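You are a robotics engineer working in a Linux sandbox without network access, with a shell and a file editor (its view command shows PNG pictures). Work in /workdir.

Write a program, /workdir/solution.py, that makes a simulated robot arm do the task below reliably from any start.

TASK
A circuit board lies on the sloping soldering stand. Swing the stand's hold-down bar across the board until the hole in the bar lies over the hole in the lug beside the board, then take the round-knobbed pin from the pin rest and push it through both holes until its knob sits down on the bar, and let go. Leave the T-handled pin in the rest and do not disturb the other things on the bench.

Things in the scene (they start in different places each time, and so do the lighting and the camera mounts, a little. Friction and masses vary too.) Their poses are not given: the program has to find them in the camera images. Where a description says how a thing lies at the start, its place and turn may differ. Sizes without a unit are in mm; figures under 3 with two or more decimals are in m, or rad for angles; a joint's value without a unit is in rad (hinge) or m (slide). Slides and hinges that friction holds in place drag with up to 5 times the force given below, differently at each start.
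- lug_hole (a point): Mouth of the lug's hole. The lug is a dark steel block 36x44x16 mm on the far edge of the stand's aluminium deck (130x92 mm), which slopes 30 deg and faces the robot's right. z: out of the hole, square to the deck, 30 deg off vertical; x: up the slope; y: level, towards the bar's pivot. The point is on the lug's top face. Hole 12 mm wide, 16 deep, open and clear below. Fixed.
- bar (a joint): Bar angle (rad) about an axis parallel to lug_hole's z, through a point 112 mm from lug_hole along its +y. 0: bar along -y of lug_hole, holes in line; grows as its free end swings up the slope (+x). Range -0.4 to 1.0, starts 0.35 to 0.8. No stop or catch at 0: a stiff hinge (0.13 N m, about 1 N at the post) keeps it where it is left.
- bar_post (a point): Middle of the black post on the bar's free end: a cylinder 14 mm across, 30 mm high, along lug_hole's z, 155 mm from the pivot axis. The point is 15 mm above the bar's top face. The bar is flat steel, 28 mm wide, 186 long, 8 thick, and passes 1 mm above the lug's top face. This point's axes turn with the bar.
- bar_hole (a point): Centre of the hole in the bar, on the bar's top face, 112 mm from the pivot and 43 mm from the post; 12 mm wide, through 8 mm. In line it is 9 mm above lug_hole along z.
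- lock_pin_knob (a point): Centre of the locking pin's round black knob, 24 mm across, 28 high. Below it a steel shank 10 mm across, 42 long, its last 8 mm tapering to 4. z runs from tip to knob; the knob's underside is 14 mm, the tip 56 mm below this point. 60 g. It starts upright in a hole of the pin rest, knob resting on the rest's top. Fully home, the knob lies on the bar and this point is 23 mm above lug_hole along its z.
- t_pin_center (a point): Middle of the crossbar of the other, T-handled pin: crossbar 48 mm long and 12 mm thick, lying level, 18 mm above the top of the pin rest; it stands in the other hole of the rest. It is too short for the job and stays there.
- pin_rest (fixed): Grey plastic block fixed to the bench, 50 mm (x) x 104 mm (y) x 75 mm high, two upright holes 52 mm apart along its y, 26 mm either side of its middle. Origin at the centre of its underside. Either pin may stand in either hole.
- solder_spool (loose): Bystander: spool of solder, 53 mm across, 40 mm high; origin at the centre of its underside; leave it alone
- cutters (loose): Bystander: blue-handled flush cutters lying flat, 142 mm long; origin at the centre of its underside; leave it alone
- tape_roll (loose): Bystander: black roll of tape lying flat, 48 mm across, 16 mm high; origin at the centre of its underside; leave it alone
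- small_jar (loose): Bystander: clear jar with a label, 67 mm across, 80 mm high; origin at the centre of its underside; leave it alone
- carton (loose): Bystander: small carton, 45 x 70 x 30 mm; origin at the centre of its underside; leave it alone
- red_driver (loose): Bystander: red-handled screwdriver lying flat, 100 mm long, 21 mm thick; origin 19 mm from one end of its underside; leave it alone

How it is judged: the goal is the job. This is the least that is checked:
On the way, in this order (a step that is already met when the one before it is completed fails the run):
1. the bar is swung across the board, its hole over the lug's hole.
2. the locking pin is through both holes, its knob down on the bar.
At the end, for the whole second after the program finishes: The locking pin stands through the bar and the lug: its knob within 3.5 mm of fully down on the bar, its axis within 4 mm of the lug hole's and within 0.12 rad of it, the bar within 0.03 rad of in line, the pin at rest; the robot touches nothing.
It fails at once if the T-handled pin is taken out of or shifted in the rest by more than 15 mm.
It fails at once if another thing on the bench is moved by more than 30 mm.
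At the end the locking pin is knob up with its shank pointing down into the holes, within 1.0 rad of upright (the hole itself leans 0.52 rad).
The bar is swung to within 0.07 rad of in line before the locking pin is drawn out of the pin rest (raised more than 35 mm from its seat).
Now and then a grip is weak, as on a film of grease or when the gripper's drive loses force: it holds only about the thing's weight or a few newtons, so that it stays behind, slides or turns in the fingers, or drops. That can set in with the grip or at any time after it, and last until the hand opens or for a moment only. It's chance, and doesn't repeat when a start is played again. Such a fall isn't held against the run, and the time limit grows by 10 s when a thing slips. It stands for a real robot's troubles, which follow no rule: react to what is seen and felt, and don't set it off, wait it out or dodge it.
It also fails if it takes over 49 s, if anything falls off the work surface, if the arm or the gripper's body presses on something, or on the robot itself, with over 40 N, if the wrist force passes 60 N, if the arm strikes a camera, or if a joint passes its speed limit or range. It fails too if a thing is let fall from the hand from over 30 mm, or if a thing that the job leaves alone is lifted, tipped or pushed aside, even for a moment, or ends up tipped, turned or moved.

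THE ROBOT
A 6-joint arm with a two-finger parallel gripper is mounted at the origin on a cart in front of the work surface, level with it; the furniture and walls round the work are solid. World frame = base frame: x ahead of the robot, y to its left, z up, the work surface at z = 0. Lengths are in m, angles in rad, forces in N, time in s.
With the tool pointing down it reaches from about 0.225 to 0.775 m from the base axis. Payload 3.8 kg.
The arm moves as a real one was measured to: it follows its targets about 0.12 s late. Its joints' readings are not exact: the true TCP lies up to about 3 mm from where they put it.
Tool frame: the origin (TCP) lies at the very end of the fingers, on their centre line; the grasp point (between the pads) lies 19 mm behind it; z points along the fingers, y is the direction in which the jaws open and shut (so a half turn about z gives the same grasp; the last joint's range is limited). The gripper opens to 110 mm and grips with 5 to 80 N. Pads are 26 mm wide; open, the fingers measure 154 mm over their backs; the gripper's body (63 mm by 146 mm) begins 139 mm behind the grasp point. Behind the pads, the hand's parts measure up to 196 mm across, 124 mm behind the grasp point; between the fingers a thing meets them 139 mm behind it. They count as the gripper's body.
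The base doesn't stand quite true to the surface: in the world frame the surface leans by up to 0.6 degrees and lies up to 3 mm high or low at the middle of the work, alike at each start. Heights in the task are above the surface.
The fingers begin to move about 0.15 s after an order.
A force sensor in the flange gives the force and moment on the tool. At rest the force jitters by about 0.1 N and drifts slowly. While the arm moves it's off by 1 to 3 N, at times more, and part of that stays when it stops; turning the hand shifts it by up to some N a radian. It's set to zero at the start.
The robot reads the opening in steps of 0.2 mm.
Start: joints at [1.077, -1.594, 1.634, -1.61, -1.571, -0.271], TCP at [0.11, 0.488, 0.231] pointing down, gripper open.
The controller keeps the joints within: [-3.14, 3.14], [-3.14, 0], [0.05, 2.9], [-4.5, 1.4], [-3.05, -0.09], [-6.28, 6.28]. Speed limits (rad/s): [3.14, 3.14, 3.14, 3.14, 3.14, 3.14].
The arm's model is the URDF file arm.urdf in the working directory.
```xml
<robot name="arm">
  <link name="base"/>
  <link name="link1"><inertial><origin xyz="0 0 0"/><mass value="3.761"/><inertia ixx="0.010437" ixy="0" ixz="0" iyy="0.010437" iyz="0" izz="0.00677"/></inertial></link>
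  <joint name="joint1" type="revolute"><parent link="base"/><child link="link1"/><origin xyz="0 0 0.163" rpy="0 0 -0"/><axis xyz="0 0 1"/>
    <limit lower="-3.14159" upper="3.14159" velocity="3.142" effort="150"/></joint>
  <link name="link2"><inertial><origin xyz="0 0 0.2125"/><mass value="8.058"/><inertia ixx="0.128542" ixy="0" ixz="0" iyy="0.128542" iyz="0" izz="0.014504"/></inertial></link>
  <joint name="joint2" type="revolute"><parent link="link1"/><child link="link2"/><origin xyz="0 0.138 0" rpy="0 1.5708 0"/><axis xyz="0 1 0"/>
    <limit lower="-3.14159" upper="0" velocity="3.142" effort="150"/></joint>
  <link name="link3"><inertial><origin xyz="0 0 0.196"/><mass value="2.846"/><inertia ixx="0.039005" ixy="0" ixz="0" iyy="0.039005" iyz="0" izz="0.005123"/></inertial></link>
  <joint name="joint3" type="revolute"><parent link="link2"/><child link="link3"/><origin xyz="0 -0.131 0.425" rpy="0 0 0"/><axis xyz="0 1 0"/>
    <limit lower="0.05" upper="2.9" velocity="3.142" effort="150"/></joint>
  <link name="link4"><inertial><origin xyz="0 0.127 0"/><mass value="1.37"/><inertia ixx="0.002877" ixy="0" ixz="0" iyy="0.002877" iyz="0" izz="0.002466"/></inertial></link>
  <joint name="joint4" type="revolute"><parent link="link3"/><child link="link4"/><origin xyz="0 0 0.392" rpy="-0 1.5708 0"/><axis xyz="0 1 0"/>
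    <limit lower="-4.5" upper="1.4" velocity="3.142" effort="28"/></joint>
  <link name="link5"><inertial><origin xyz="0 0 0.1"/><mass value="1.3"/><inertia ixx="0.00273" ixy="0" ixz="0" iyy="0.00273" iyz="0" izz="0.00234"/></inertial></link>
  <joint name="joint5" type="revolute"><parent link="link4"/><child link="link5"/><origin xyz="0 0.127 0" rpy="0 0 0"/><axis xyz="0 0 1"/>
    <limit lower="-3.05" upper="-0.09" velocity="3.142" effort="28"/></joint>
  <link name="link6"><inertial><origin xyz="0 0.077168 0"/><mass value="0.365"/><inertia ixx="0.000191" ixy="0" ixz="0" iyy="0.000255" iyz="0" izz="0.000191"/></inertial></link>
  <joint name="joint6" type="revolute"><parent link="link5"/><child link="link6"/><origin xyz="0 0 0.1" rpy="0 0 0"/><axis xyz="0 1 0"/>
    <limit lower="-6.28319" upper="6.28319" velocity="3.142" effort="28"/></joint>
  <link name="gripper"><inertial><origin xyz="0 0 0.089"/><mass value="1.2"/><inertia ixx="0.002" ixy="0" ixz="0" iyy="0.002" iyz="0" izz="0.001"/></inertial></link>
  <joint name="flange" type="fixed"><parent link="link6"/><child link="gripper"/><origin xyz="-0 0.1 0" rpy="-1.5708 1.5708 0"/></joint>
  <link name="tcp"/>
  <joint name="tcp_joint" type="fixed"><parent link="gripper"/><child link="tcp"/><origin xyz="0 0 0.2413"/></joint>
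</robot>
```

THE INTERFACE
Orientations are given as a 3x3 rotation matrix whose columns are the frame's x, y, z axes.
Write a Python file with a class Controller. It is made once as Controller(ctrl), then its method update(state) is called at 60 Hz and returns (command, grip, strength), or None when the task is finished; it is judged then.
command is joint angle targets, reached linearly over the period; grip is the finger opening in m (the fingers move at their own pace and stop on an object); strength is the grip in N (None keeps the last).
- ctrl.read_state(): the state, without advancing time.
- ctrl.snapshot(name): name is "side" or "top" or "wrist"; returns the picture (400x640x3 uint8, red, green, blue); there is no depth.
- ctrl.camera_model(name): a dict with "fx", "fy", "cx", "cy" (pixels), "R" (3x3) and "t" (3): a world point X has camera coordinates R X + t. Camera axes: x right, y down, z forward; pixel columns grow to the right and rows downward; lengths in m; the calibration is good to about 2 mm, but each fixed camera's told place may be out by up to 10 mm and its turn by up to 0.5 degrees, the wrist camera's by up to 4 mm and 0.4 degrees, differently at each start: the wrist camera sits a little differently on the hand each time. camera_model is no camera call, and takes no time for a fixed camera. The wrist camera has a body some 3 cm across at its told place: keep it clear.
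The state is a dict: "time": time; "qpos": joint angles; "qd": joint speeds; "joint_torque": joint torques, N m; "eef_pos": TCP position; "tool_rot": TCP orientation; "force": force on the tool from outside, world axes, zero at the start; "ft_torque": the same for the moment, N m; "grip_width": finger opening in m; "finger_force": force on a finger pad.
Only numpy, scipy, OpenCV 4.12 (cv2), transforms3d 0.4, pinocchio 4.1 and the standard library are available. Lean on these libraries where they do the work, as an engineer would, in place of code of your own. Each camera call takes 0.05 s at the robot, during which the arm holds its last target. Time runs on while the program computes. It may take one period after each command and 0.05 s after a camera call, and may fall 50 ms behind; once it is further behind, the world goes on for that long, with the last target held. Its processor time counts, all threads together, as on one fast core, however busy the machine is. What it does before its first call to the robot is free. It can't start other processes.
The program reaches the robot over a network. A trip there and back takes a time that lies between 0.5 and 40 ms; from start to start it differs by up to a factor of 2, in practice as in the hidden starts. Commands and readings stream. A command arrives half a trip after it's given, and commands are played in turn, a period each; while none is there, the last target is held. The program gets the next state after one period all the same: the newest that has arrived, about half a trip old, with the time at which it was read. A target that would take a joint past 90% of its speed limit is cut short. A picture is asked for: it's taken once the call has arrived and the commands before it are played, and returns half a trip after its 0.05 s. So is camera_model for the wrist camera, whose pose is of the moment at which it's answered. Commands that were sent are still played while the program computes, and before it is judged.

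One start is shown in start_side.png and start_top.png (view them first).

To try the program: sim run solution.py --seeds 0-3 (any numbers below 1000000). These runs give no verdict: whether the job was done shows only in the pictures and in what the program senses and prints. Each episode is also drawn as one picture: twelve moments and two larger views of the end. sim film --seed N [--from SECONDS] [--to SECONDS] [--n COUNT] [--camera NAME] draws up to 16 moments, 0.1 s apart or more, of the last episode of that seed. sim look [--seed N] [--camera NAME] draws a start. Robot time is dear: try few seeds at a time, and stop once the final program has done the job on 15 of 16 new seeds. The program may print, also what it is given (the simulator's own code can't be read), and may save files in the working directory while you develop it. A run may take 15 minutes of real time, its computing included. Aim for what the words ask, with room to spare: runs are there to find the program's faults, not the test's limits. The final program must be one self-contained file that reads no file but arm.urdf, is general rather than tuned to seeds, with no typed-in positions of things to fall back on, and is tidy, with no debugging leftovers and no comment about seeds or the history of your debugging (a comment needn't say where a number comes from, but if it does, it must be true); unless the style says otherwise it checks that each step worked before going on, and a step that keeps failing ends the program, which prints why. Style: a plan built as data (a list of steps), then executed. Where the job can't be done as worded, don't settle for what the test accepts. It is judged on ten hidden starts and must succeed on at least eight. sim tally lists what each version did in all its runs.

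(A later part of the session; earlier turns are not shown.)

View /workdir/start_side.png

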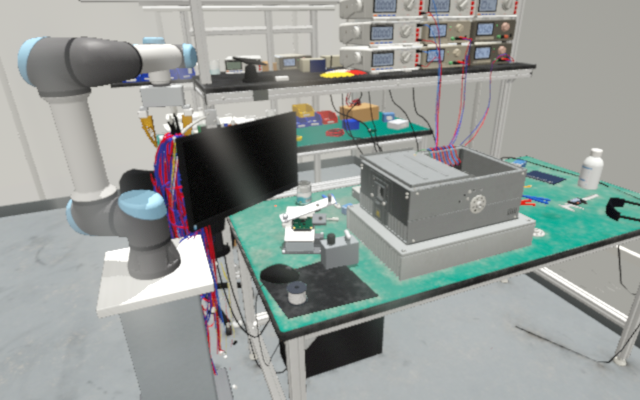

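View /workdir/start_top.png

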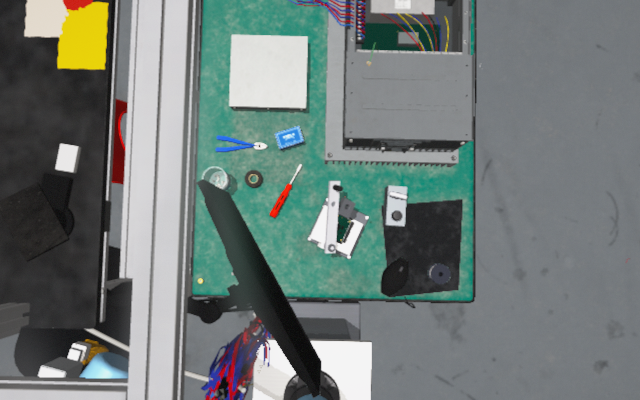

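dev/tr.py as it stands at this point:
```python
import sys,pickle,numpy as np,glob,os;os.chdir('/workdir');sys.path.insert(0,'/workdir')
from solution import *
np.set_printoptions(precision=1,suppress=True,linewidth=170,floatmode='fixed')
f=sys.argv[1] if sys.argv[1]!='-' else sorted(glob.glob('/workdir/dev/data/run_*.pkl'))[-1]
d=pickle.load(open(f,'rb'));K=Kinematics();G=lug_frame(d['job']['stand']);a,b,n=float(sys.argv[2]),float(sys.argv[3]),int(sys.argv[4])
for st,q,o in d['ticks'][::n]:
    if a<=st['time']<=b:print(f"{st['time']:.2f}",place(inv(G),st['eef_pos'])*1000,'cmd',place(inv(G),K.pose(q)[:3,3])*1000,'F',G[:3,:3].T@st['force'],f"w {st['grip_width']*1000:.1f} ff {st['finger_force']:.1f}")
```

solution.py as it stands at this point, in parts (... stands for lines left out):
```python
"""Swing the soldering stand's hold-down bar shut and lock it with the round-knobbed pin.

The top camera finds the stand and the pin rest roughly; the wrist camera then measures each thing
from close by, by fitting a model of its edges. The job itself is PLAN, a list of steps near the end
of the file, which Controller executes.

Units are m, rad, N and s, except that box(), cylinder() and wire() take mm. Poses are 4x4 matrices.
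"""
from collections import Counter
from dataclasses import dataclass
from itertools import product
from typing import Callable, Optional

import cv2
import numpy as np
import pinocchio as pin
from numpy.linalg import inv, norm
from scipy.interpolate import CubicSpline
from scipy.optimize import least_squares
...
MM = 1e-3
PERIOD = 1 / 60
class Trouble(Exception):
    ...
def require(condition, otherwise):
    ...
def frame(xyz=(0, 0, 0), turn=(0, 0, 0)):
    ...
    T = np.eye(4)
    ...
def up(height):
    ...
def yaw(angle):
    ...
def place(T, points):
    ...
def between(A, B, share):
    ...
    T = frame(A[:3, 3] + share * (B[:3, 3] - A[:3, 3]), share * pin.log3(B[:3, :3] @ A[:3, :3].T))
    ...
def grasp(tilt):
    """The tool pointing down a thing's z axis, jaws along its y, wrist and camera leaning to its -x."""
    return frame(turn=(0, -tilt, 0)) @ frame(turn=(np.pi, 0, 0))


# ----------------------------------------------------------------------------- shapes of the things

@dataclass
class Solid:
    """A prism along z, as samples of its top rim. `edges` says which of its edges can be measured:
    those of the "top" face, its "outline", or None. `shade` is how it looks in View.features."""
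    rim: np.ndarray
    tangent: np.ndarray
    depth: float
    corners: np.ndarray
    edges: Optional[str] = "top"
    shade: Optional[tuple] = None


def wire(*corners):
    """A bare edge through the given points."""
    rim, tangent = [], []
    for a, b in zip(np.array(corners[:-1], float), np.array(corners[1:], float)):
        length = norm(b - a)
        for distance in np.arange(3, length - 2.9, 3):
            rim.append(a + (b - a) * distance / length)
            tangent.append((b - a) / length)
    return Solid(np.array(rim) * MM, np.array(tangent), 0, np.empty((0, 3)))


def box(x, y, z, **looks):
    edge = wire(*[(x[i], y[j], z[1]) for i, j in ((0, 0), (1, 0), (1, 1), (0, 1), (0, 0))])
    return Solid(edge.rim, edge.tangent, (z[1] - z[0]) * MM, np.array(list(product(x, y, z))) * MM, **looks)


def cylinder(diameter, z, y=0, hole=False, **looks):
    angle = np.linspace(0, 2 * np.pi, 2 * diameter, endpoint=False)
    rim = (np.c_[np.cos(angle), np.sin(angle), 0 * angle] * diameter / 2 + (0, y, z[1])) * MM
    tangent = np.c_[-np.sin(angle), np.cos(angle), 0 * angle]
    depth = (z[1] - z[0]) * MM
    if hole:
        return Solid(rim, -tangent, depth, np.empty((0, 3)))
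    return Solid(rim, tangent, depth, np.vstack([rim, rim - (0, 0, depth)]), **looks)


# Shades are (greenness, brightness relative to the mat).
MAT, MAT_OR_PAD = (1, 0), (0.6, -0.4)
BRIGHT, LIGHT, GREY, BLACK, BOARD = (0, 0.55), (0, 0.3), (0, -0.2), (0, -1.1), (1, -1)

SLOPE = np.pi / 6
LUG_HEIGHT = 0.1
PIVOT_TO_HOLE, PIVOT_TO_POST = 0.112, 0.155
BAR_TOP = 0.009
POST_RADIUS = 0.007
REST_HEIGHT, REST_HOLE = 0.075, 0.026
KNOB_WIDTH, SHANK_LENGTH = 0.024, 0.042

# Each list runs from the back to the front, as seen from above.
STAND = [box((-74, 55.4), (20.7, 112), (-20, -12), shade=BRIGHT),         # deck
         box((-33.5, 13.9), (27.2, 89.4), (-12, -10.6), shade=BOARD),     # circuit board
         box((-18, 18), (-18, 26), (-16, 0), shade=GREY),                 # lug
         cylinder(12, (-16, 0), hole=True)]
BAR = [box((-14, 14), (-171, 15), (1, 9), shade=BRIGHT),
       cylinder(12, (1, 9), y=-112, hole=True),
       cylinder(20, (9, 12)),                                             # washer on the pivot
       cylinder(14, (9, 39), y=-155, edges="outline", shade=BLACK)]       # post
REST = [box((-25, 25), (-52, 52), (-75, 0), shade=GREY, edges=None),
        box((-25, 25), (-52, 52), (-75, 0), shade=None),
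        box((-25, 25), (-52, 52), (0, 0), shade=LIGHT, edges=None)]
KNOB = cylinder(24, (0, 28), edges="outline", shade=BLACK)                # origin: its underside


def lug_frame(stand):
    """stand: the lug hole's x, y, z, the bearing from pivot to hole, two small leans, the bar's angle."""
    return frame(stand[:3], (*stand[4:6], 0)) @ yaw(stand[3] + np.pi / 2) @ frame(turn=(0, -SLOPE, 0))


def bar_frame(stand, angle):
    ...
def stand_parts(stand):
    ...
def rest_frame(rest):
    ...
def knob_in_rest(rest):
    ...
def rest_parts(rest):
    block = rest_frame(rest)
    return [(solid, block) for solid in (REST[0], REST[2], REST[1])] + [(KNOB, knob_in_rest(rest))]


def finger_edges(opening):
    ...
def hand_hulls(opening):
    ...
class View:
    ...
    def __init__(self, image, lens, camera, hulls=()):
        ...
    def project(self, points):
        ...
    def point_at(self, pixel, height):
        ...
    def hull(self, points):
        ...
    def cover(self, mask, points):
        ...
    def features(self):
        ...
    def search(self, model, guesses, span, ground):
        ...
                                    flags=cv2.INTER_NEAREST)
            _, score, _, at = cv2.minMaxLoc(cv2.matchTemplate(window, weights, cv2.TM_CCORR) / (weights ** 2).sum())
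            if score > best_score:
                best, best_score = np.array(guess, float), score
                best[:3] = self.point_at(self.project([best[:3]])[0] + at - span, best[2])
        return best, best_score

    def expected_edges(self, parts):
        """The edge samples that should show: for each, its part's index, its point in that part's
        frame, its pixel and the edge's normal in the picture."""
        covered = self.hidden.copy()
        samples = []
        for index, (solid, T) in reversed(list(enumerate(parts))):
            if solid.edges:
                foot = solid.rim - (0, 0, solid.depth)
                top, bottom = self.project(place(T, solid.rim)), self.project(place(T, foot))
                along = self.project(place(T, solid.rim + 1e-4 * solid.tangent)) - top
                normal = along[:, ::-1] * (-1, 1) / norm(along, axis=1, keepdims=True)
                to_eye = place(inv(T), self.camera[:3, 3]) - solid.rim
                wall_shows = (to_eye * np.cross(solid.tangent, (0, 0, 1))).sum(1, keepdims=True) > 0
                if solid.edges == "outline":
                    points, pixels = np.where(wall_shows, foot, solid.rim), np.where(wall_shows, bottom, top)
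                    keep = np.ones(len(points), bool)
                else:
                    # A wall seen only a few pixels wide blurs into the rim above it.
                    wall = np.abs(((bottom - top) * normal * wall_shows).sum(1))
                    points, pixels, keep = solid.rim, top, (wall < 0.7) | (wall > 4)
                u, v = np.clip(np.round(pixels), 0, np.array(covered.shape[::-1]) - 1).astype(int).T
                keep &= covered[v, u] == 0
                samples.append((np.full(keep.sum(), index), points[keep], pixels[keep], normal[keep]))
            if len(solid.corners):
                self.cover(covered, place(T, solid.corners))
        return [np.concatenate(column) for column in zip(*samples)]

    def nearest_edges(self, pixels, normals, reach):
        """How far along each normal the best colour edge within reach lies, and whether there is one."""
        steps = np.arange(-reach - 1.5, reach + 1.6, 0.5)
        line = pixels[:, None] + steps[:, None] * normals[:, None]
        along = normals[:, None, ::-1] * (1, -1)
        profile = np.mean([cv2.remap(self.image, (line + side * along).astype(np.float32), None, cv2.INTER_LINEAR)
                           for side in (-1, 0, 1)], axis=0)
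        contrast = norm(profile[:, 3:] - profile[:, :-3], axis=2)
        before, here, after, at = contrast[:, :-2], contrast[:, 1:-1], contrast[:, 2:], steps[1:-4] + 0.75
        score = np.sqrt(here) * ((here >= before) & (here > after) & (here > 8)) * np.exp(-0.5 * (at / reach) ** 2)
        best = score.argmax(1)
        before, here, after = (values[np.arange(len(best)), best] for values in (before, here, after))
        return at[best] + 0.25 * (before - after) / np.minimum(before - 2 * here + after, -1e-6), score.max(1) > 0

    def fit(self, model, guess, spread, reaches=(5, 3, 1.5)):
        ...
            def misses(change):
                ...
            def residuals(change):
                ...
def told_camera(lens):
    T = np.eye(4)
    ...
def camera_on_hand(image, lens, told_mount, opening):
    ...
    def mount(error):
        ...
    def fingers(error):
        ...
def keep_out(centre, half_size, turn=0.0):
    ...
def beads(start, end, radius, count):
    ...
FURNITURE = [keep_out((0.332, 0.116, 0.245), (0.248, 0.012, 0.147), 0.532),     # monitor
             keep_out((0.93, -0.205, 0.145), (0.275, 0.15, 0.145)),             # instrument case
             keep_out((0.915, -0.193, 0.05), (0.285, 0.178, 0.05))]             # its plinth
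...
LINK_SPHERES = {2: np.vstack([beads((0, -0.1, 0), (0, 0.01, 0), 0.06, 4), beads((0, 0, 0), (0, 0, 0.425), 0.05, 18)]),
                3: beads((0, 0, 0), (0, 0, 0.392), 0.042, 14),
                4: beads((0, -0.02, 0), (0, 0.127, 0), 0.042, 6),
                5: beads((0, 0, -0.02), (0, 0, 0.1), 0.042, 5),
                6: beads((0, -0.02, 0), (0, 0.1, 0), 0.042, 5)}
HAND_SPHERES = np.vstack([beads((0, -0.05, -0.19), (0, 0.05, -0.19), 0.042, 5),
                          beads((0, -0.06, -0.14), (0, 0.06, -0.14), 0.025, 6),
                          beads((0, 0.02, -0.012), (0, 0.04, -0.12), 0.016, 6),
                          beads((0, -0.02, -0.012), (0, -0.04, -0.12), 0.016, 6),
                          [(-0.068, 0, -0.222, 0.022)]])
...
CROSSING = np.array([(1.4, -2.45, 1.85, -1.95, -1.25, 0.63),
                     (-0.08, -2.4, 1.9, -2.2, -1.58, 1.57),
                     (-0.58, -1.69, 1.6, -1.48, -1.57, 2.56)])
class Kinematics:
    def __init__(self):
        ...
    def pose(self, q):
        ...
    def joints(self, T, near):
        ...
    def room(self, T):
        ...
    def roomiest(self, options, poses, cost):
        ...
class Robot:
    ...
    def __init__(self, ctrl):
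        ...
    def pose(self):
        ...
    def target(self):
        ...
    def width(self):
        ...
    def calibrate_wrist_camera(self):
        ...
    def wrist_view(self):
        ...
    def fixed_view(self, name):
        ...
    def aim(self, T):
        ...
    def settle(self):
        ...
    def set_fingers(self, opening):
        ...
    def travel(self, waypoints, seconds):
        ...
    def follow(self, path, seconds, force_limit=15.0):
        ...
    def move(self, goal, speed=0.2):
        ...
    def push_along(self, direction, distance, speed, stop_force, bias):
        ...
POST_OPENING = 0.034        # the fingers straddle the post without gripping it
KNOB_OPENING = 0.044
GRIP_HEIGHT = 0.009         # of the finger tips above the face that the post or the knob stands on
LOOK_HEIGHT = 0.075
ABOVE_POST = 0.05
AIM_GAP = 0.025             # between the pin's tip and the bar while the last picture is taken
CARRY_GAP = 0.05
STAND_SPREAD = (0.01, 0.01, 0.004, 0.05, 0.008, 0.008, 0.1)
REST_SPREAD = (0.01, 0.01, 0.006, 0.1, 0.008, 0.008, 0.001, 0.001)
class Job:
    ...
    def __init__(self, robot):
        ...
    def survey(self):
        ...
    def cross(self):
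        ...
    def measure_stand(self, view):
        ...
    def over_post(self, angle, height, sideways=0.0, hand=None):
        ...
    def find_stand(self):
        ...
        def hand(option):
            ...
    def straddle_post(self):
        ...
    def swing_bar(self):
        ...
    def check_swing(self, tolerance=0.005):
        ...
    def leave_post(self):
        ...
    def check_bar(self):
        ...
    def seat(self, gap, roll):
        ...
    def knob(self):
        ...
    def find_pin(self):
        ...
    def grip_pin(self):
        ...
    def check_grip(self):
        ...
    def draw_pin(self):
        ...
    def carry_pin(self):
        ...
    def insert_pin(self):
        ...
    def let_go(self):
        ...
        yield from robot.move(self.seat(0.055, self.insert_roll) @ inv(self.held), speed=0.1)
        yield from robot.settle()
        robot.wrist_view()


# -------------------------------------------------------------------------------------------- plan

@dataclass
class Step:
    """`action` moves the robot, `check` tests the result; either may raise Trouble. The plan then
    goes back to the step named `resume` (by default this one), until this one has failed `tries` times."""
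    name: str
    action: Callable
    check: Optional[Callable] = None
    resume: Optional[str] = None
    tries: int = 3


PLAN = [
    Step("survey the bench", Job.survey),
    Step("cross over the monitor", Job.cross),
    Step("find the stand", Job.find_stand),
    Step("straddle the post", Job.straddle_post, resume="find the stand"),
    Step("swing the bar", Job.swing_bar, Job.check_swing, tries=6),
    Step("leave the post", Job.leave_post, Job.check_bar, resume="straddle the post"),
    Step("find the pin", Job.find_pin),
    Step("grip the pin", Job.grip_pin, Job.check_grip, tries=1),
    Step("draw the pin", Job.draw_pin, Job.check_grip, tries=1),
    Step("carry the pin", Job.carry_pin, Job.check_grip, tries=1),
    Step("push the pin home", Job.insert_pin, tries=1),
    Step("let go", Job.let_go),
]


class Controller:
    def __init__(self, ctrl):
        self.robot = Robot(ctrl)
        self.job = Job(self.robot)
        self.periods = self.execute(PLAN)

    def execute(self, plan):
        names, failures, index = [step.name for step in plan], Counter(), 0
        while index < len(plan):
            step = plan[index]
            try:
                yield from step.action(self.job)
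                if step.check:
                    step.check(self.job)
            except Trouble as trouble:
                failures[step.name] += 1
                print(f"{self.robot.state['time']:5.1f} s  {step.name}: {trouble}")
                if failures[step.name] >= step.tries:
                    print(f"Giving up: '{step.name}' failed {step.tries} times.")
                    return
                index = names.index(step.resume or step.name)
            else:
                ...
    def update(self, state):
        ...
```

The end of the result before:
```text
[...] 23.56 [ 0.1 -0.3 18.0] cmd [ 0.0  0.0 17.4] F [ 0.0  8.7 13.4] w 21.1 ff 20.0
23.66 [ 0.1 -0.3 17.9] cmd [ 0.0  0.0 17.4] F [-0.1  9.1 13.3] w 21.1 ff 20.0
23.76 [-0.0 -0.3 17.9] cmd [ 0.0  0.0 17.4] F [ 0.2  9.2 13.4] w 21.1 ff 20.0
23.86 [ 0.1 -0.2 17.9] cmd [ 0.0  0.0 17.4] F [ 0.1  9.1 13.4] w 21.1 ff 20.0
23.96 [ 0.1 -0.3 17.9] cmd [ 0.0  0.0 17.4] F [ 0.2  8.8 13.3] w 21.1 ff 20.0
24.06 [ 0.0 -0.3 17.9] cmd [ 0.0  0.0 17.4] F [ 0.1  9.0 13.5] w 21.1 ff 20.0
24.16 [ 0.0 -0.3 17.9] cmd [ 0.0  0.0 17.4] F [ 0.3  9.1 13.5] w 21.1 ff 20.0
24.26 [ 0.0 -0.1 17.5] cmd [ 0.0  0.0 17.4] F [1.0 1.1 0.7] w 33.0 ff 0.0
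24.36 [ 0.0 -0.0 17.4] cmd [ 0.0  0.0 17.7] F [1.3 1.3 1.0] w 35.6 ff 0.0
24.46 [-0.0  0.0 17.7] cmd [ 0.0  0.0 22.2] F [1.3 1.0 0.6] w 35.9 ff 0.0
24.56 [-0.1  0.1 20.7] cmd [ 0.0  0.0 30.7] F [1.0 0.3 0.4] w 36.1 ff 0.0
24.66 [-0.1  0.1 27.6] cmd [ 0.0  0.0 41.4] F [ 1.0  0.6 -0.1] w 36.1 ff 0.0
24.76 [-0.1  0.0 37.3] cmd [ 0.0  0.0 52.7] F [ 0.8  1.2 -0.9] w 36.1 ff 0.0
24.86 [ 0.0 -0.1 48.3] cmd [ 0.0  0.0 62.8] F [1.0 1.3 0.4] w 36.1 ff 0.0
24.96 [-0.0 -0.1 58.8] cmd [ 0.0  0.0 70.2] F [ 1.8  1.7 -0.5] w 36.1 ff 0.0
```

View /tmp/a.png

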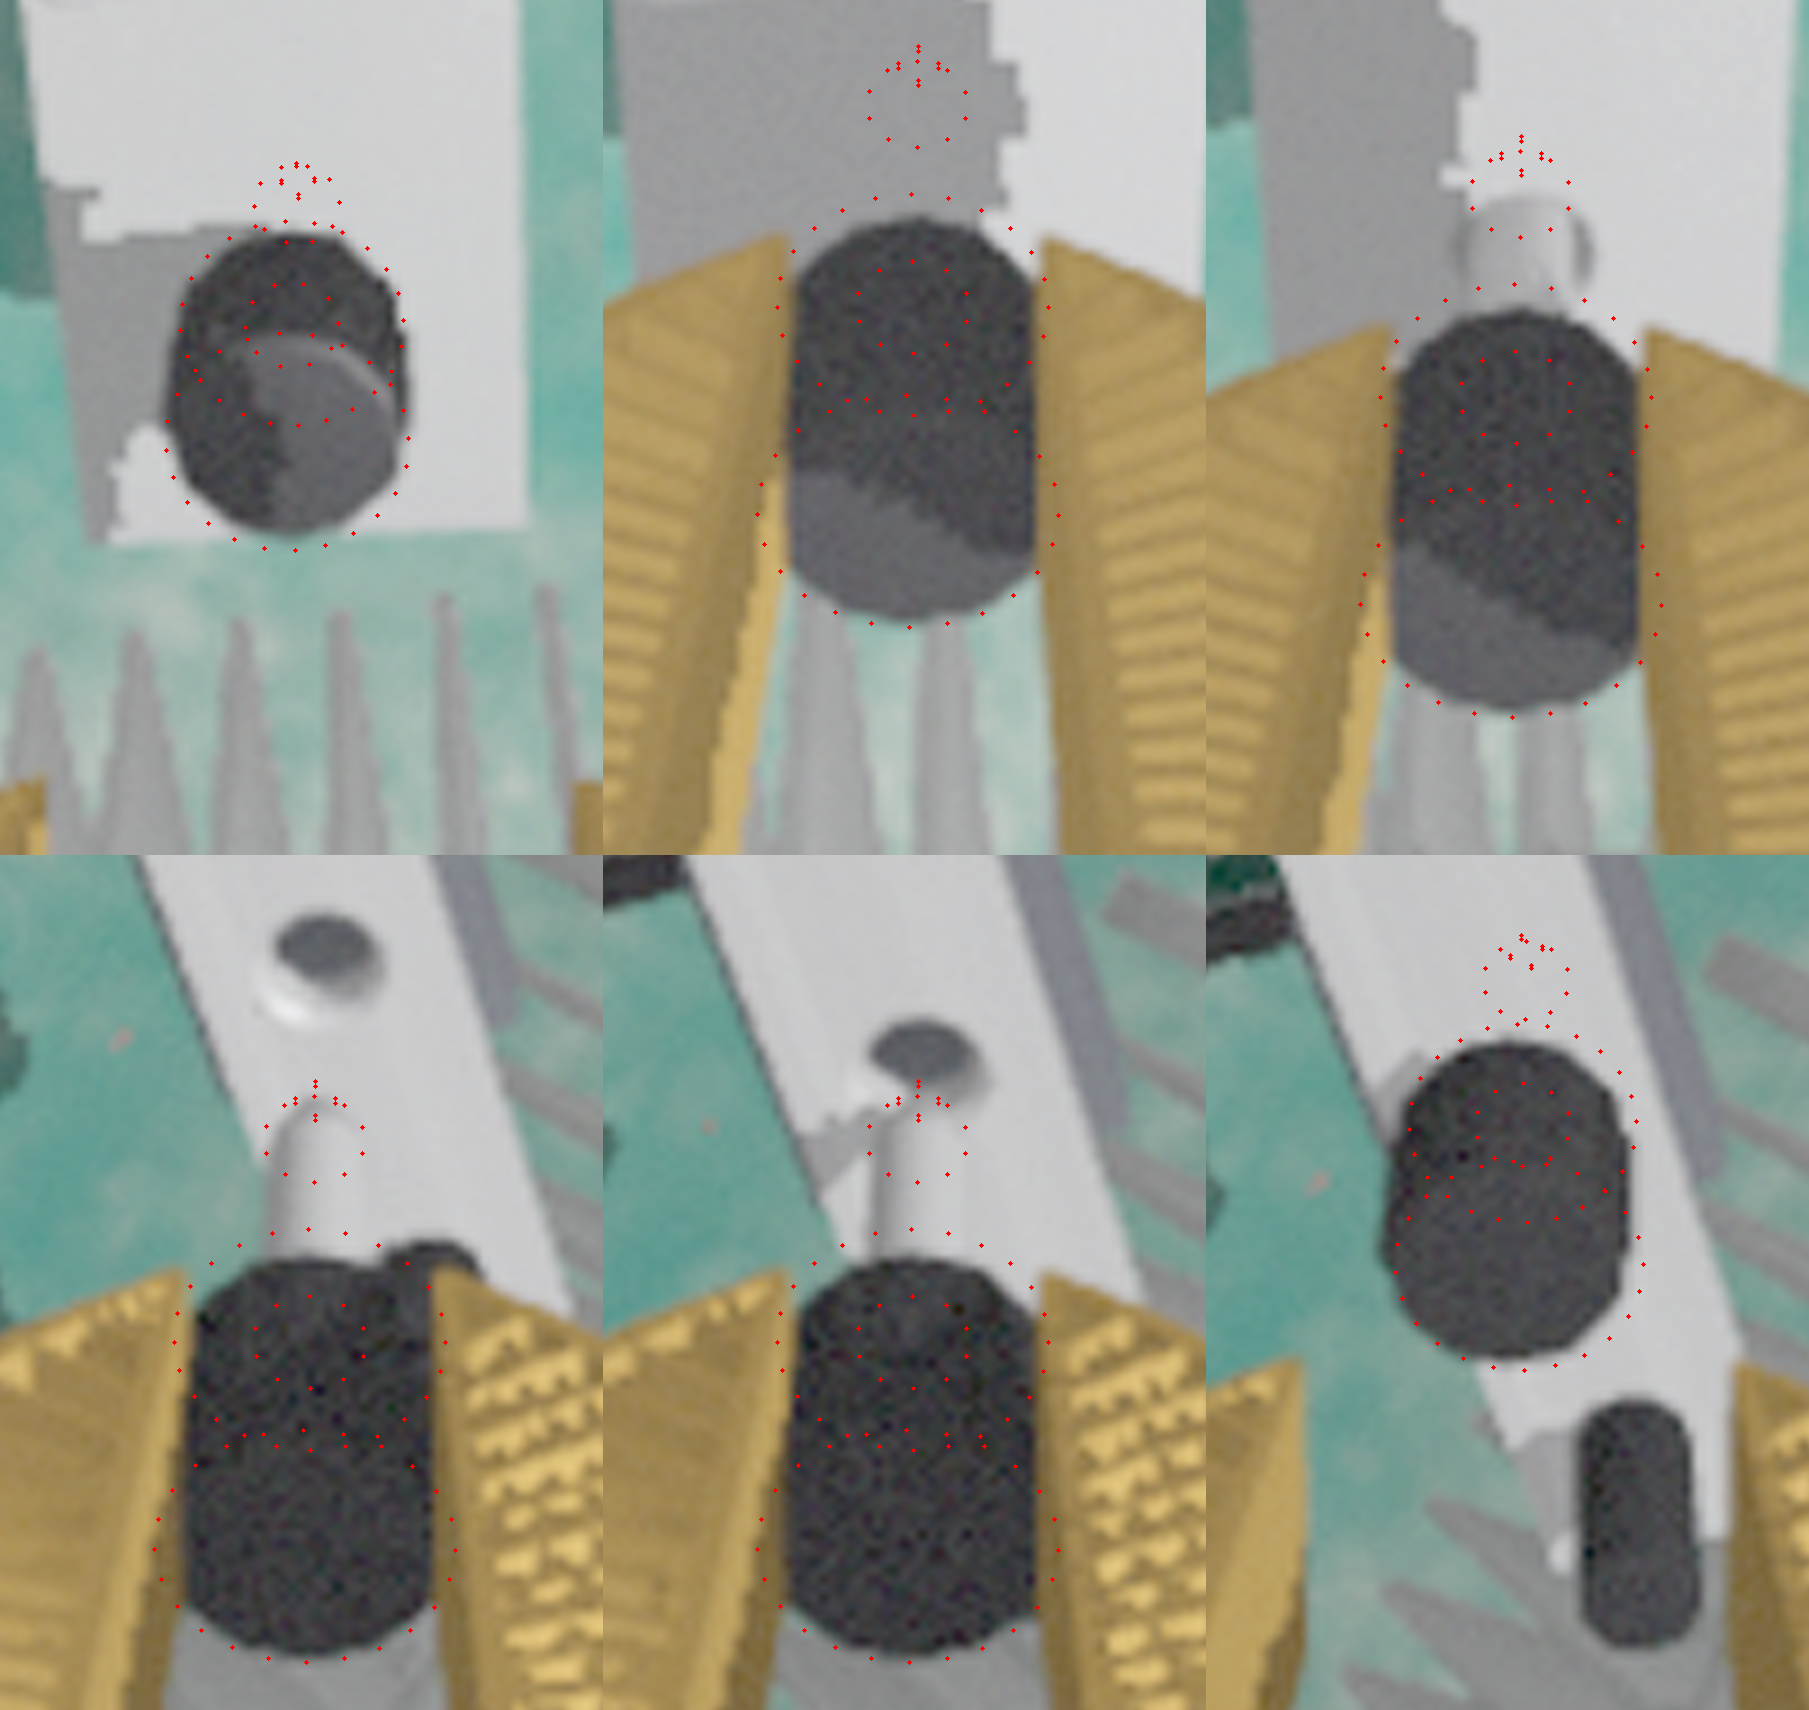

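```bash
cd /workdir; cat > dev/ev2.py <<'E'
import sys,os;os.chdir('/workdir');sys.path.insert(0,'/workdir')
import solution as S
from solution import *
import pickle
np.set_printoptions(precision=0,suppress=True,linewidth=190)
R=pickle.load(open('dev/data/coarse.pkl','rb'));K=Kinematics()
for i in (0,2,4,5,8,14,21,29):
    p=R[i][0];G=lug_frame(p);print(i,p[:4].round(2).tolist())
    for t in(.7,.9,1.1,1.3,1.57,-.9,-1.2,-1.57):
        rolls=np.arange(-3.14,3.14,.3927)
        print('  ',t,np.array([min(K.room(G@up(.023+g)@yaw(r-np.pi/2)@grasp(t)) for g in(0,.08)) for r in rolls]).clip(-.099)*1000)
print('pick')
for xy in((.52,-.12),(.45,-.15),(.58,-.1),(.5,-.02)):
    print(xy)
    for t in(.7,.9,1.1,1.3,1.57,-.9,-1.2,-1.57):
        o=[]
        for h in np.arange(-3.14,3.14,.3927):
            P=frame((*xy,.012))@yaw(h)@frame(turn=(0,np.pi/2,0))@yaw(0 if t>0 else np.pi)
            o.append(min(K.room(up(g)@P@grasp(t)) for g in(0,.08)))
        print('  ',t,np.array(o).clip(-.099)*1000)
E
python3 dev/ev2.py
```

```text
0 [0.55, -0.09, 0.1, -0.72]
   0.7 [-99. -99. -59.  -7.  12.  44.  10. -12.  -6. -19. -60. -61. -99. -99. -99. -99.]
   0.9 [-99. -99. -99. -38. -14.  30. -27. -42. -38. -99. -99. -99. -99. -99. -99. -99.]
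   1.1 [-99. -99. -99. -45. -37.  10. -42. -42. -42. -99. -99. -99. -99. -99. -99. -99.]
   1.3 [-99. -99. -99. -94. -24.  -6. -42. -42. -99. -99. -99. -99. -99. -99. -99. -99.]
   1.57 [-99. -99. -99. -99. -26. -13. -42. -42. -99. -99. -99. -99. -99. -99. -99. -99.]
   -0.9 [-38. -99. -99. -99. -99. -99. -99. -99. -99. -99. -99. -38. -14.  30. -27. -42.]
   -1.2 [-42. -99. -99. -99. -99. -99. -99. -99. -99. -99. -99. -68. -30.   1. -42. -42.]
   -1.57 [-99. -99. -99. -99. -99. -99. -99. -99. -99. -99. -99. -99. -26. -13. -42. -42.]
2 [0.57, -0.04, 0.1, -0.68]
   0.7 [-99. -99. -36. -28.  -5.  33. -17. -36. -27.   3. -20. -28. -69. -99. -99. -99.]
   0.9 [-99. -99. -97. -42.  -7.  10. -42. -42. -42. -80. -99. -91. -99. -99. -99. -99.]
   1.1 [-99. -99. -99. -42.   3. -19. -42. -42. -42. -99. -99. -99. -99. -99. -99. -99.]
   1.3 [-99. -99. -99. -87.  -6. -39. -42. -42. -99. -99. -99. -99. -99. -99. -99. -99.]
   1.57 [-99. -99. -99. -99.  10. -42. -42. -42. -99. -99. -99. -99. -99. -99. -99. -99.]
   -0.9 [-42. -80. -99. -91. -99. -99. -99. -99. -99. -99. -97. -42.  -7.  10. -42. -42.]
   -1.2 [-42. -99. -99. -99. -99. -99. -99. -99. -99. -99. -99. -53.  -5. -31. -42. -42.]
   -1.57 [-99. -99. -99. -99. -99. -99. -99. -99. -99. -99. -99. -99.  10. -42. -42. -42.]
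4 [0.55, 0.07, 0.1, -0.68]
   0.7 [-43. -15.   1.  35.  38.   1. -42. -42. -42. -42. -42.   1.   9. -17. -51. -54.]
   0.9 [-99. -77. -10.  43.  25. -22. -42. -42. -42. -42. -99. -99. -41. -95. -99. -99.]
   1.1 [-99. -99. -67.  42.  13. -37. -42. -42. -42. -99. -99. -99. -99. -99. -99. -99.]
   1.3 [-99. -99. -99.  -7.   4. -42. -42. -42. -42. -99. -99. -99. -99. -99. -99. -99.]
   1.57 [-99. -99. -99. -80.   5. -42. -42. -36. -99. -99. -99. -99. -99. -99. -99. -99.]
   -0.9 [-42. -42. -99. -99. -41. -95. -99. -99. -99. -77. -10.  43.  25. -22. -42. -42.]
   -1.2 [-42. -99. -99. -99. -99. -99. -99. -99. -99. -99. -99.  24.   8. -42. -42. -42.]
   -1.57 [-99. -99. -99. -99. -99. -99. -99. -99. -99. -99. -99. -80.   5. -42. -42. -36.]
5 [0.66, 0.11, 0.1, -0.61]
   0.7 [-99. -99. -49.  40.  67.   4. -42. -42. -42. -25.  12. -50. -38. -55. -94. -99.]
   0.9 [-99. -99. -99. -21.  60.  -6. -42. -42. -42. -42. -99. -99. -93. -99. -99. -99.]
   1.1 [-99. -99. -99. -99.  29. -14. -42. -42. -42. -42. -99. -99. -99. -99. -99. -99.]
   1.3 [-99. -99. -99. -99. -12.   2. -42. -42. -42. -99. -99. -99. -99. -99. -99. -99.]
   1.57 [-99. -99. -99. -99. -99. -41. -42. -42. -42. -99. -99. -99. -99. -99. -99. -99.]
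   -0.9 [-42. -42. -99. -99. -93. -99. -99. -99. -99. -99. -99. -21.  60.  -6. -42. -42.]
   -1.2 [-42. -99. -99. -99. -99. -99. -99. -99. -99. -99. -99. -99.   4.  -4. -42. -42.]
   -1.57 [-42. -99. -99. -99. -99. -99. -99. -99. -99. -99. -99. -99. -99. -41. -42. -42.]
8 [0.53, 0.06, 0.1, -0.24]
   0.7 [-87. -22.   9.  47.  34. -13. -42. -42. -42.  -6.   4.  -1. -75. -99. -99. -99.]
   0.9 [-99. -78.   7.  53.  15. -30. -42. -42. -42. -34. -16. -70. -99. -99. -99. -99.]
   1.1 [-99. -99.  -2.  36. -25. -42. -42. -42. -42. -99. -99. -99. -99. -99. -99. -99.]
   1.3 [-99. -99. -52.  19. -29. -42. -42. -42. -99. -99. -99. -99. -99. -99. -99. -99.]
   1.57 [-99. -99. -99.   3. -42. -42. -42. -42. -99. -99. -99. -99. -99. -99. -99. -99.]
   -0.9 [-42. -34. -16. -70. -99. -99. -99. -99. -99. -78.   7.  53.  15. -30. -42. -42.]
   -1.2 [-99. -99. -99. -99. -99. -99. -99. -99. -99. -99. -24.  28. -36. -42. -42. -42.]
   -1.57 [-99. -99. -99. -99. -99. -99. -99. -99. -99. -99. -99.   3. -42. -42. -42. -42.]
14 [0.54, -0.06, 0.1, -0.23]
   0.7 [-99. -99. -36. -16.  23.  39.  14.  17.   3. -26. -38. -99. -99. -99. -99. -99.]
   0.9 [-99. -99. -51. -34.  25. -10. -32. -23. -11. -52. -84. -99. -99. -99. -99. -99.]
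   1.1 [-99. -99. -78. -16.  20. -42. -42. -42. -99. -99. -99. -99. -99. -99. -99. -99.]
   1.3 [-99. -99. -99. -17. -15. -42. -42. -42. -99. -99. -99. -99. -99. -99. -99. -99.]
   1.57 [-99. -99. -99. -17. -41. -42. -42. -99. -99. -99. -99. -99. -99. -99. -99. -99.]
   -0.9 [-11. -52. -84. -99. -99. -99. -99. -99. -99. -99. -51. -34.  25. -10. -32. -23.]
   -1.2 [-99. -99. -99. -99. -99. -99. -99. -99. -99. -99. -99. -13.   1. -42. -42. -42.]
   -1.57 [-99. -99. -99. -99. -99. -99. -99. -99. -99. -99. -99. -17. -41. -42. -42. -99.]
21 [0.51, 0.04, 0.1, -0.72]
   0.7 [-34.  -2.  17.  44.  48.   0. -42. -42. -42. -99. -99. -62. -37. -27. -55. -58.]
   0.9 [-95. -60.   5.  28.  37. -10. -42. -42. -42. -99. -99. -89. -67. -99. -99. -99.]
   1.1 [-99. -99. -40.  29.  26. -42. -42. -42. -42. -99. -99. -99. -99. -99. -99. -99.]
   1.3 [-99. -99. -98.  22.   8. -42. -42. -42. -42. -99. -99. -99. -99. -99. -99. -99.]
   1.57 [-99. -99. -99. -57.   7. -42. -42. -42. -99. -99. -99. -99. -99. -99. -99. -99.]
   -0.9 [-42. -99. -99. -89. -67. -99. -99. -99. -95. -60.   5.  28.  37. -10. -42. -42.]
   -1.2 [-42. -99. -99. -99. -99. -99. -99. -99. -99. -99. -76.  25.  19. -42. -42. -42.]
   -1.57 [-99. -99. -99. -99. -99. -99. -99. -99. -99. -99. -99. -57.   7. -42. -42. -42.]
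29 [0.49, -0.02, 0.1, -0.61]
   0.7 [-81. -28.   6.  48.  68.  -3. -42. -42. -42. -72. -97. -81. -59. -99. -99. -99.]
   0.9 [-99. -93. -11.  20.  53. -18. -42. -42. -99. -99. -99. -99. -99. -99. -99. -99.]
   1.1 [-99. -99. -51.   2.  35. -37. -42. -42. -99. -99. -99. -99. -99. -99. -99. -99.]
   1.3 [-99. -99. -99.   3.  13. -42. -42. -42. -99. -99. -99. -99. -99. -99. -99. -99.]
   1.57 [-99. -99. -99. -19.  -6. -42. -42. -42. -99. -99. -99. -99. -99. -99. -99. -99.]
   -0.9 [-99. -99. -99. -99. -99. -99. -99. -99. -99. -93.  -0.  20.  53. -18. -42. -42.]
   -1.2 [-99. -99. -99. -99. -99. -99. -99. -99. -99. -99. -71.   1.  24. -42. -42. -42.]
   -1.57 [-99. -99. -99. -99. -99. -99. -99. -99. -99. -99. -99. -19.  -6. -42. -42. -42.]
pick
(0.52, -0.12)
   0.7 [-99. -78. -97. -99. -99. -99. -99. -99. -99. -99. -39. -11. -40. -42. -42. -53.]
   0.9 [ 29.   2. -36. -81. -99. -99. -99. -99. -99. -48. -26.   5.  -7. -34. -33.  -8.]
   1.1 [ 35.  40.  12. -29. -64. -82. -83. -81. -46. -33.  -3.  14.  32.  11.  10.  20.]
   1.3 [ 59.  61.  46.  20.  -2. -14. -14.  -8.  10.  20.  22.  27.  43.  58.  55.  53.]
   1.57 [45. 50. 58. 47. 43. 47. 58. 67. 67. 67. 57. 47. 43. 47. 58. 50.]
   -0.9 [ 29.   2. -36. -81. -99. -99. -99. -99. -99. -48. -26.   5.  -7. -34. -33.  -8.]
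   -1.2 [ 46.  51.  31.  -4. -32. -48. -50. -43. -22. -20.   9.  21.  41.  36.  35.  35.]
   -1.57 [67. 67. 58. 47. 43. 47. 58. 50. 45. 50. 57. 47. 43. 47. 58. 67.]
(0.45, -0.15)
   0.7 [-99. -83. -99. -99. -99. -99. -99. -99. -99. -62.  12.  13. -42. -42. -42. -99.]
   0.9 [-13. -37. -42. -87. -99. -99. -99. -99. -76. -37.  36.  31. -24. -42. -42. -28.]
   1.1 [ 23.   9.   8. -23. -54. -72. -69. -47. -15.  25.  58.  55.  14.  -7.  -8.   9.]
   1.3 [44. 36. 34. 34. 14.  3.  3. 15. 36. 63. 85. 72. 54. 36. 29. 33.]
   1.57 [65. 65. 65. 65. 65. 65. 65. 65. 65. 65. 65. 65. 65. 65. 65. 65.]
   -0.9 [-13. -37. -42. -87. -99. -99. -99. -99. -76. -37.  36.  31. -24. -42. -42. -28.]
   -1.2 [ 34.  24.  22.   7. -19. -34. -33. -16.  13.  50.  79.  68.  36.  18.  12.  20.]
   -1.57 [65. 65. 65. 65. 65. 65. 65. 65. 65. 65. 65. 65. 65. 65. 65. 65.]
(0.58, -0.1)
   0.7 [-90. -86. -97. -99. -99. -99. -99. -99. -99. -99. -52. -23. -23. -42. -42. -16.]
   0.9 [ 21. -13. -50. -97. -99. -99. -99. -99. -99. -95. -39. -16.  -4. -17. -14.  13.]
   1.1 [ 39.  31.  -5. -45. -78. -95. -99. -99. -89. -42. -42. -26.  -2.  16.  24.  31.]
   1.3 [ 37.  29.  22.  -1. -21. -38. -46. -40. -40. -34. -38. -33. -16.  11.  22.  29.]
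   1.57 [-15. -10.  -2. -13. -17. -13.  -2.  14.  33.  14.  -3. -13. -17. -13.  -2. -10.]
   -0.9 [ 21. -13. -50. -97. -99. -99. -99. -99. -99. -95. -39. -16.  -4. -17. -14.  13.]
   -1.2 [ 38.  30.  11. -22. -49. -70. -84. -72. -51. -42. -42. -39.  -9.  15.  23.  30.]
   -1.57 [ 33.  14.  -2. -13. -17. -13.  -2. -10. -15. -10.  -3. -13. -17. -13.  -2.  14.]
(0.5, -0.02)
   0.7 [-73. -19. -12. -60. -99. -99. -99. -99. -99. -37.   6. -42. -42. -42. -42. -42.]
   0.9 [-42.  10.  35.   7. -39. -63. -84. -72. -35.   1.  12. -30. -42. -42. -42. -42.]
   1.1 [-21.  15.  44.  59.  28.   6.  -4. -18.  -2.  18.  31.  -7. -42. -42. -42. -42.]
   1.3 [ 10.  34.  53.  73.  59.  48.  49.  40.  41.  47.  49.  20.  -4. -17. -19.  -9.]
   1.57 [59. 59. 59. 59. 59. 59. 59. 59. 59. 59. 59. 59. 59. 59. 59. 59.]
   -0.9 [-42.  10.  35.   7. -39. -63. -84. -72. -35.   1.  12. -30. -42. -42. -42. -42.]
   -1.2 [ -6.  22.  47.  69.  57.  39.  31.   0.  15.  32.  42.   6. -25. -42. -42. -32.]
   -1.57 [59. 59. 59. 59. 59. 59. 59. 59. 59. 59. 59. 59. 59. 59. 59. 59.]
```

```bash
cd /workdir; python3 - <<'E'
s=open('solution.py').read()
a=s.index('@dataclass\nclass Solid');b=s.index('# Shades are')
s=s[:a]+'''@dataclass
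class Solid:
    """A convex body given by its corners. A prism along z also has samples of its top rim, which is
    what is measured of it; a body without a rim is measured by its outline.
    `shade` is how it looks in View.features."""
    corners: np.ndarray
    shade: Optional[tuple] = None
    rim: Optional[np.ndarray] = None
    tangent: Optional[np.ndarray] = None
    depth: float = 0.0


def wire(*points):
    """A bare edge through the given points."""
    rim, tangent = [], []
    for a, b in zip(np.array(points[:-1], float), np.array(points[1:], float)):
        length = norm(b - a)
        for distance in np.arange(3, length - 2.9, 3):
            rim.append(a + (b - a) * distance / length)
            tangent.append((b - a) / length)
    return Solid(np.empty((0, 3)), None, np.array(rim) * MM, np.array(tangent))


def box(x, y, z, shade):
    edge = wire(*[(x[i], y[j], z[1]) for i, j in ((0, 0), (1, 0), (1, 1), (0, 1), (0, 0))])
    return Solid(np.array(list(product(x, y, z))) * MM, shade, edge.rim, edge.tangent, (z[1] - z[0]) * MM)


def circle(radius, z, y=0):
    angle = np.linspace(0, 2 * np.pi, 24, endpoint=False)
    return np.c_[radius * np.cos(angle), y + radius * np.sin(angle), np.full(24, z)] * MM


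def hole(radius, z, y=0):
    tangent = np.cross(circle(1 / MM, 0), (0, 0, 1))
    return Solid(np.empty((0, 3)), None, circle(radius, z[1], y), tangent, (z[1] - z[0]) * MM)


def turned(*profile, y=0, shade=None):
    """A round body about z, from the (radius, z) points of its profile."""
    return Solid(np.vstack([circle(radius, z, y) for radius, z in profile]), shade)


'''+s[b:]
s=s.replace("box(), cylinder() and wire() take mm","the shapes of things are written in mm")
a=s.index('# Each list runs');b=s.index('def lug_frame')
s=s[:a]+'''# Each list runs from the back to the front, as seen from above.
STAND = [box((-74, 55.4), (20.7, 112), (-20, -12), BRIGHT),             # deck
         box((-33.5, 13.9), (27.2, 89.4), (-12, -10.6), BOARD),         # circuit board
         box((-18, 18), (-18, 26), (-16, 0), GREY),                     # lug
         hole(6, (-16, 0))]
BAR = [box((-14, 14), (-171, 15), (1, 9), BRIGHT),
       hole(6, (1, 9), y=-112),
       turned((10, 9), (10, 12)),                                       # washer on the pivot
       turned((7, 9), (7, 38), y=-155, shade=BLACK)]                    # post
REST = box((-25, 25), (-52, 52), (-75, 0), LIGHT)
SHANK = turned((2, -42), (5, -34), (5, 0), shade=LIGHT)                 # the pin's origin: under its knob
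KNOB = turned((10, 0), (11.8, 2), (11.8, 26), (10, 28), shade=BLACK)


'''+s[b:]
s=s.replace('''    block = rest_frame(rest)
    return [(solid, block) for solid in (REST[0], REST[2], REST[1])] + [(KNOB, knob_in_rest(rest))]
''','''    return [(REST, rest_frame(rest)), (KNOB, knob_in_rest(rest))]
''')
a=s.index('    def expected_edges');b=s.index('    def nearest_edges')
s=s[:a]+'''    def rim_samples(self, solid, T):
        top = self.project(place(T, solid.rim))
        along = self.project(place(T, solid.rim + 1e-4 * solid.tangent)) - top
        along /= norm(along, axis=1, keepdims=True)
        # A wall that is seen only a few pixels wide blurs into the rim above it.
        to_eye = place(inv(T), self.camera[:3, 3]) - solid.rim
        wall_shows = (to_eye * np.cross(solid.tangent, (0, 0, 1))).sum(1) > 0
        wall = self.project(place(T, solid.rim - (0, 0, solid.depth))) - top
        wall_width = np.abs(wall[:, 0] * along[:, 1] - wall[:, 1] * along[:, 0]) * wall_shows
        sharp = (wall_width < 0.7) | (wall_width > 4)
        return solid.rim[sharp], top[sharp], along[sharp]

    def outline_samples(self, solid, T):
        pixels = self.project(place(T, solid.corners))
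        loop = cv2.convexHull(pixels.astype(np.float32), returnPoints=False)[:, 0]
        loop = np.r_[loop, loop[0]]
        sides = np.diff(pixels[loop], axis=0)
        lengths = norm(sides, axis=1)
        starts = np.r_[0, np.cumsum(lengths)]
        at = np.arange(1, starts[-1], 2)
        side = np.searchsorted(starts, at) - 1
        share = ((at - starts[side]) / lengths[side])[:, None]
        points = solid.corners[loop[side]] * (1 - share) + solid.corners[loop[side + 1]] * share
        return points, self.project(place(T, points)), sides[side] / lengths[side, None]

    def expected_edges(self, parts):
        """The edge samples that should show: for each, its part's index, its point in that part's
        frame, its pixel and the edge's normal in the picture."""
        covered = self.hidden.copy()
        samples = []
        for index, (solid, T) in reversed(list(enumerate(parts))):
            points, pixels, along = (self.outline_samples if solid.rim is None else self.rim_samples)(solid, T)
            u, v = np.clip(np.round(pixels), 0, np.array(covered.shape[::-1]) - 1).astype(int).T
            shows = covered[v, u] == 0
            samples.append((np.full(shows.sum(), index), points[shows], pixels[shows], along[shows, ::-1] * (-1, 1)))
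            if len(solid.corners):
                self.cover(covered, place(T, solid.corners))
        return [np.concatenate(column) for column in zip(*samples)]

'''+s[b:]
open('solution.py','w').write(s)
E
cat > dev/kn.py <<'E'
import sys,pickle,numpy as np,glob,os;os.chdir('/workdir');sys.path.insert(0,'/workdir')
import solution as S
from solution import *
np.set_printoptions(precision=1,suppress=True,linewidth=190)
d=pickle.load(open(sorted(glob.glob('/workdir/dev/data/run_*.pkl'))[-1],'rb'));J=d['job']
for r,c in((11.8,2),(11.8,3),(11.6,2),(11.6,3),(11.6,4),(11.4,2),(11.4,3)):
  Kn=turned((r-c,0),(r,c),(r,28-c),(r-c,28));print(r,c)
  for n in(6,7,9,10,11):
    v=d['views'][n];V=View(v['image'],v['lens'],v['camera'],v['hulls'])
    T=knob_in_rest(J['rest']*(1,1,1,1,1,1,0,0)) if n==6 else lug_frame(J['stand'])@up(.009) if n==11 else v['pose']@J['held']
    m=lambda p:[(Kn,T@frame((p[0],p[1],0)))]
    p,s=V.fit(m,(0,0),(.002,.002));_,_,px,nn=V.expected_edges(m(p));o,f=V.nearest_edges(px,nn,2);o=o*np.sign(((px-px.mean(0))*nn).sum(1))
    print('  ',n,p*1000,round(s,2),'ends %.2f sides %.2f'%(np.median(o[f&(abs(nn[:,1])>.8)]),np.median(np.r_[o[f&(abs(nn[:,0])>.8)],0])))
E
python3 dev/kn.py
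```

```text
11.8 2
   6 [ 0.1 -0.2] 1.0 ends -0.12 sides 0.20
   7 [1.2 0.2] 1.0 ends 0.25 sides 0.00
   9 [1.3 0.1] 0.96 ends 0.23 sides 0.00
   10 [1.3 0.1] 1.0 ends 0.19 sides 0.00
   11 [-1.4 -0.2] 1.0 ends 0.01 sides 0.44
11.8 3
   6 [ 0.1 -0.1] 0.98 ends 0.28 sides 0.33
   7 [0.5 0.2] 0.5 ends 0.98 sides 0.00
   9 [ 1.7 -0.7] 0.5 ends 1.04 sides 0.00
   10 [0.6 0.1] 0.5 ends 0.79 sides 0.00
   11 [-1.2  0. ] 0.94 ends 0.51 sides 0.46
11.6 2
   6 [ 0.1 -0.2] 0.94 ends 0.04 sides 0.51
   7 [1.2 0.1] 1.0 ends 0.47 sides 0.00
   9 [ 1.4 -0. ] 0.92 ends 0.39 sides 0.00
   10 [1.3 0.1] 1.0 ends 0.37 sides 0.00
   11 [-1.4 -0.2] 0.84 ends 0.23 sides 0.43
11.6 3
   6 [ 0.1 -0.2] 0.96 ends 0.54 sides 0.55
   7 [0.2 0.2] 0.5 ends 0.31 sides 0.00
   9 [2.6 0.1] 0.58 ends 0.24 sides 0.00
   10 [0.3 0.1] 0.54 ends 1.65 sides 0.00
   11 [-1.   0.3] 0.62 ends 0.40 sides 0.58
11.6 4
   6 [ 0.2 -0.8] 0.7 ends 1.21 sides 0.65
   7 [-0.6  0.1] 0.52 ends -0.07 sides 0.00
   9 [-0.3  0.3] 0.5 ends 0.08 sides 0.00
   10 [-0.4  0.2] 0.54 ends 0.07 sides 0.00
   11 [-0.7  0.9] 0.57 ends 0.13 sides 0.61
11.4 2
   6 [ 0.1 -0.1] 0.85 ends 0.26 sides 0.80
   7 [0.8 0.3] 0.68 ends 0.83 sides 0.00
   9 [ 1.8 -0.1] 0.65 ends 0.29 sides 0.00
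   10 [1.6 0.3] 0.92 ends 0.56 sides 0.00
   11 [-1.1 -0.1] 0.86 ends 0.37 sides 0.75
11.4 3
   6 [0.1 0.4] 0.64 ends 0.35 sides 1.00
   7 [-0.1  0.2] 0.52 ends 0.12 sides 0.00
   9 [ 0.8 -0.9] 0.42 ends 1.28 sides -0.45
   10 [0.1 0.2] 0.6 ends 0.12 sides 0.00
   11 [-0.8  0.5] 0.59 ends 0.83 sides 0.74
```

```bash
cd /workdir; cat > dev/bench.py <<'E'
import sys,pickle,numpy as np,glob,os;os.chdir('/workdir');sys.path.insert(0,'/workdir')
from solution import *
import solution as S
np.set_printoptions(precision=4,suppress=True,linewidth=190)
d=pickle.load(open(sorted(glob.glob('/workdir/dev/data/run_*.pkl'))[-1],'rb'))
log,sh=pickle.load(open('dev/data/survey.pkl','rb'))
def tcp(st):
    T=np.eye(4);T[:3,:3]=st['tool_rot'];T[:3,3]=st['eef_pos'];return T
V={i:View(sh[i][1],sh[i][2],tcp(sh[i][3])@d['mount']) for i in range(2,9)}
sift=cv2.SIFT_create(contrastThreshold=.004);F={}
for i in V:
    g=(V[i].features()[...,0]>.6).astype(np.uint8);F[i]=sift.detectAndCompute(cv2.cvtColor(sh[i][1],cv2.COLOR_RGB2GRAY),cv2.erode(g,np.ones((9,9))))
for a,b in((2,3),(3,6),(4,6),(6,7),(6,8),(2,8),(4,8),(7,8)):
    ms=[m for m,n in cv2.BFMatcher().knnMatch(F[a][1],F[b][1],2) if m.distance<.7*n.distance]
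    if len(ms)<5:continue
    P=lambda v:np.array([[v.focal[0],0,v.centre[0]],[0,v.focal[1],v.centre[1]],[0,0,1]])@v.to_camera[:3]
    X=cv2.triangulatePoints(P(V[a]),P(V[b]),np.array([F[a][0][m.queryIdx].pt for m in ms]).T,np.array([F[b][0][m.trainIdx].pt for m in ms]).T);X=(X[:3]/X[3]).T;X=X[abs(X[:,2])<.03]
    print(a,b,len(X),np.median(X,0))
K=Kinematics();top=d['views'][1];T=View(top['image'],top['lens'],top['camera'])
for p in((.3,-.15,.3),(.28,-.12,.33),(.3,-.16,.35),(.3,-.2,.3),(.32,-.18,.36)):
    P=frame(p)@grasp(0);q=K.joints(P,CROSSING[-1]);print(p,q,K.room(P),[T.point_at(T.project(place(P,[x]))[0],0) for x in((.013,-.03,0),(.03,-.08,-.15))])
E
python3 dev/bench.py
```

```text
2 3 214 [ 0.3989 -0.0224 -0.0184]
3 6 294 [ 0.4126 -0.0523  0.0016]
4 6 202 [ 0.4409 -0.0441 -0.0042]
6 7 221 [ 0.4226 -0.093   0.0035]
6 8 97 [ 0.4582 -0.1273  0.0026]
2 8 96 [ 0.4988 -0.1376 -0.0031]
4 8 94 [ 0.4515 -0.1261  0.006 ]
7 8 222 [ 0.495  -0.1377  0.0032]
(0.3, -0.15, 0.3) [-0.8746 -1.9924  1.7594 -1.3378 -1.5708  2.267 ] 0.024979190863680306 [array([ 0.2792, -0.1431,  0.    ]), array([ 0.2794, -0.0876,  0.    ])]
(0.28, -0.12, 0.33) [-0.8603 -2.0497  1.7087 -1.2298 -1.5708  2.2812] 0.027086327640919672 [array([ 0.2491, -0.1074,  0.    ]), array([ 0.2446, -0.0447,  0.    ])]
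(0.3, -0.16, 0.35) [-0.895  -1.9473  1.6009 -1.2245 -1.5708  2.2465] 0.021976202832625052 [array([ 0.2718, -0.1613,  0.    ]), array([ 0.2709, -0.1058,  0.    ])]
(0.3, -0.2, 0.3) [-0.9688 -1.9289  1.7227 -1.3646 -1.5708  2.1728] 0.008462888008490571 [array([ 0.2792, -0.206 ,  0.    ]), array([ 0.2794, -0.1598,  0.    ])]
(0.32, -0.18, 0.36) [-0.886  -1.8743  1.5289 -1.2254 -1.5708  2.2556] 0.023307069241581435 [array([ 0.2968, -0.189 ,  0.    ]), array([ 0.2998, -0.1372,  0.    ])]
```

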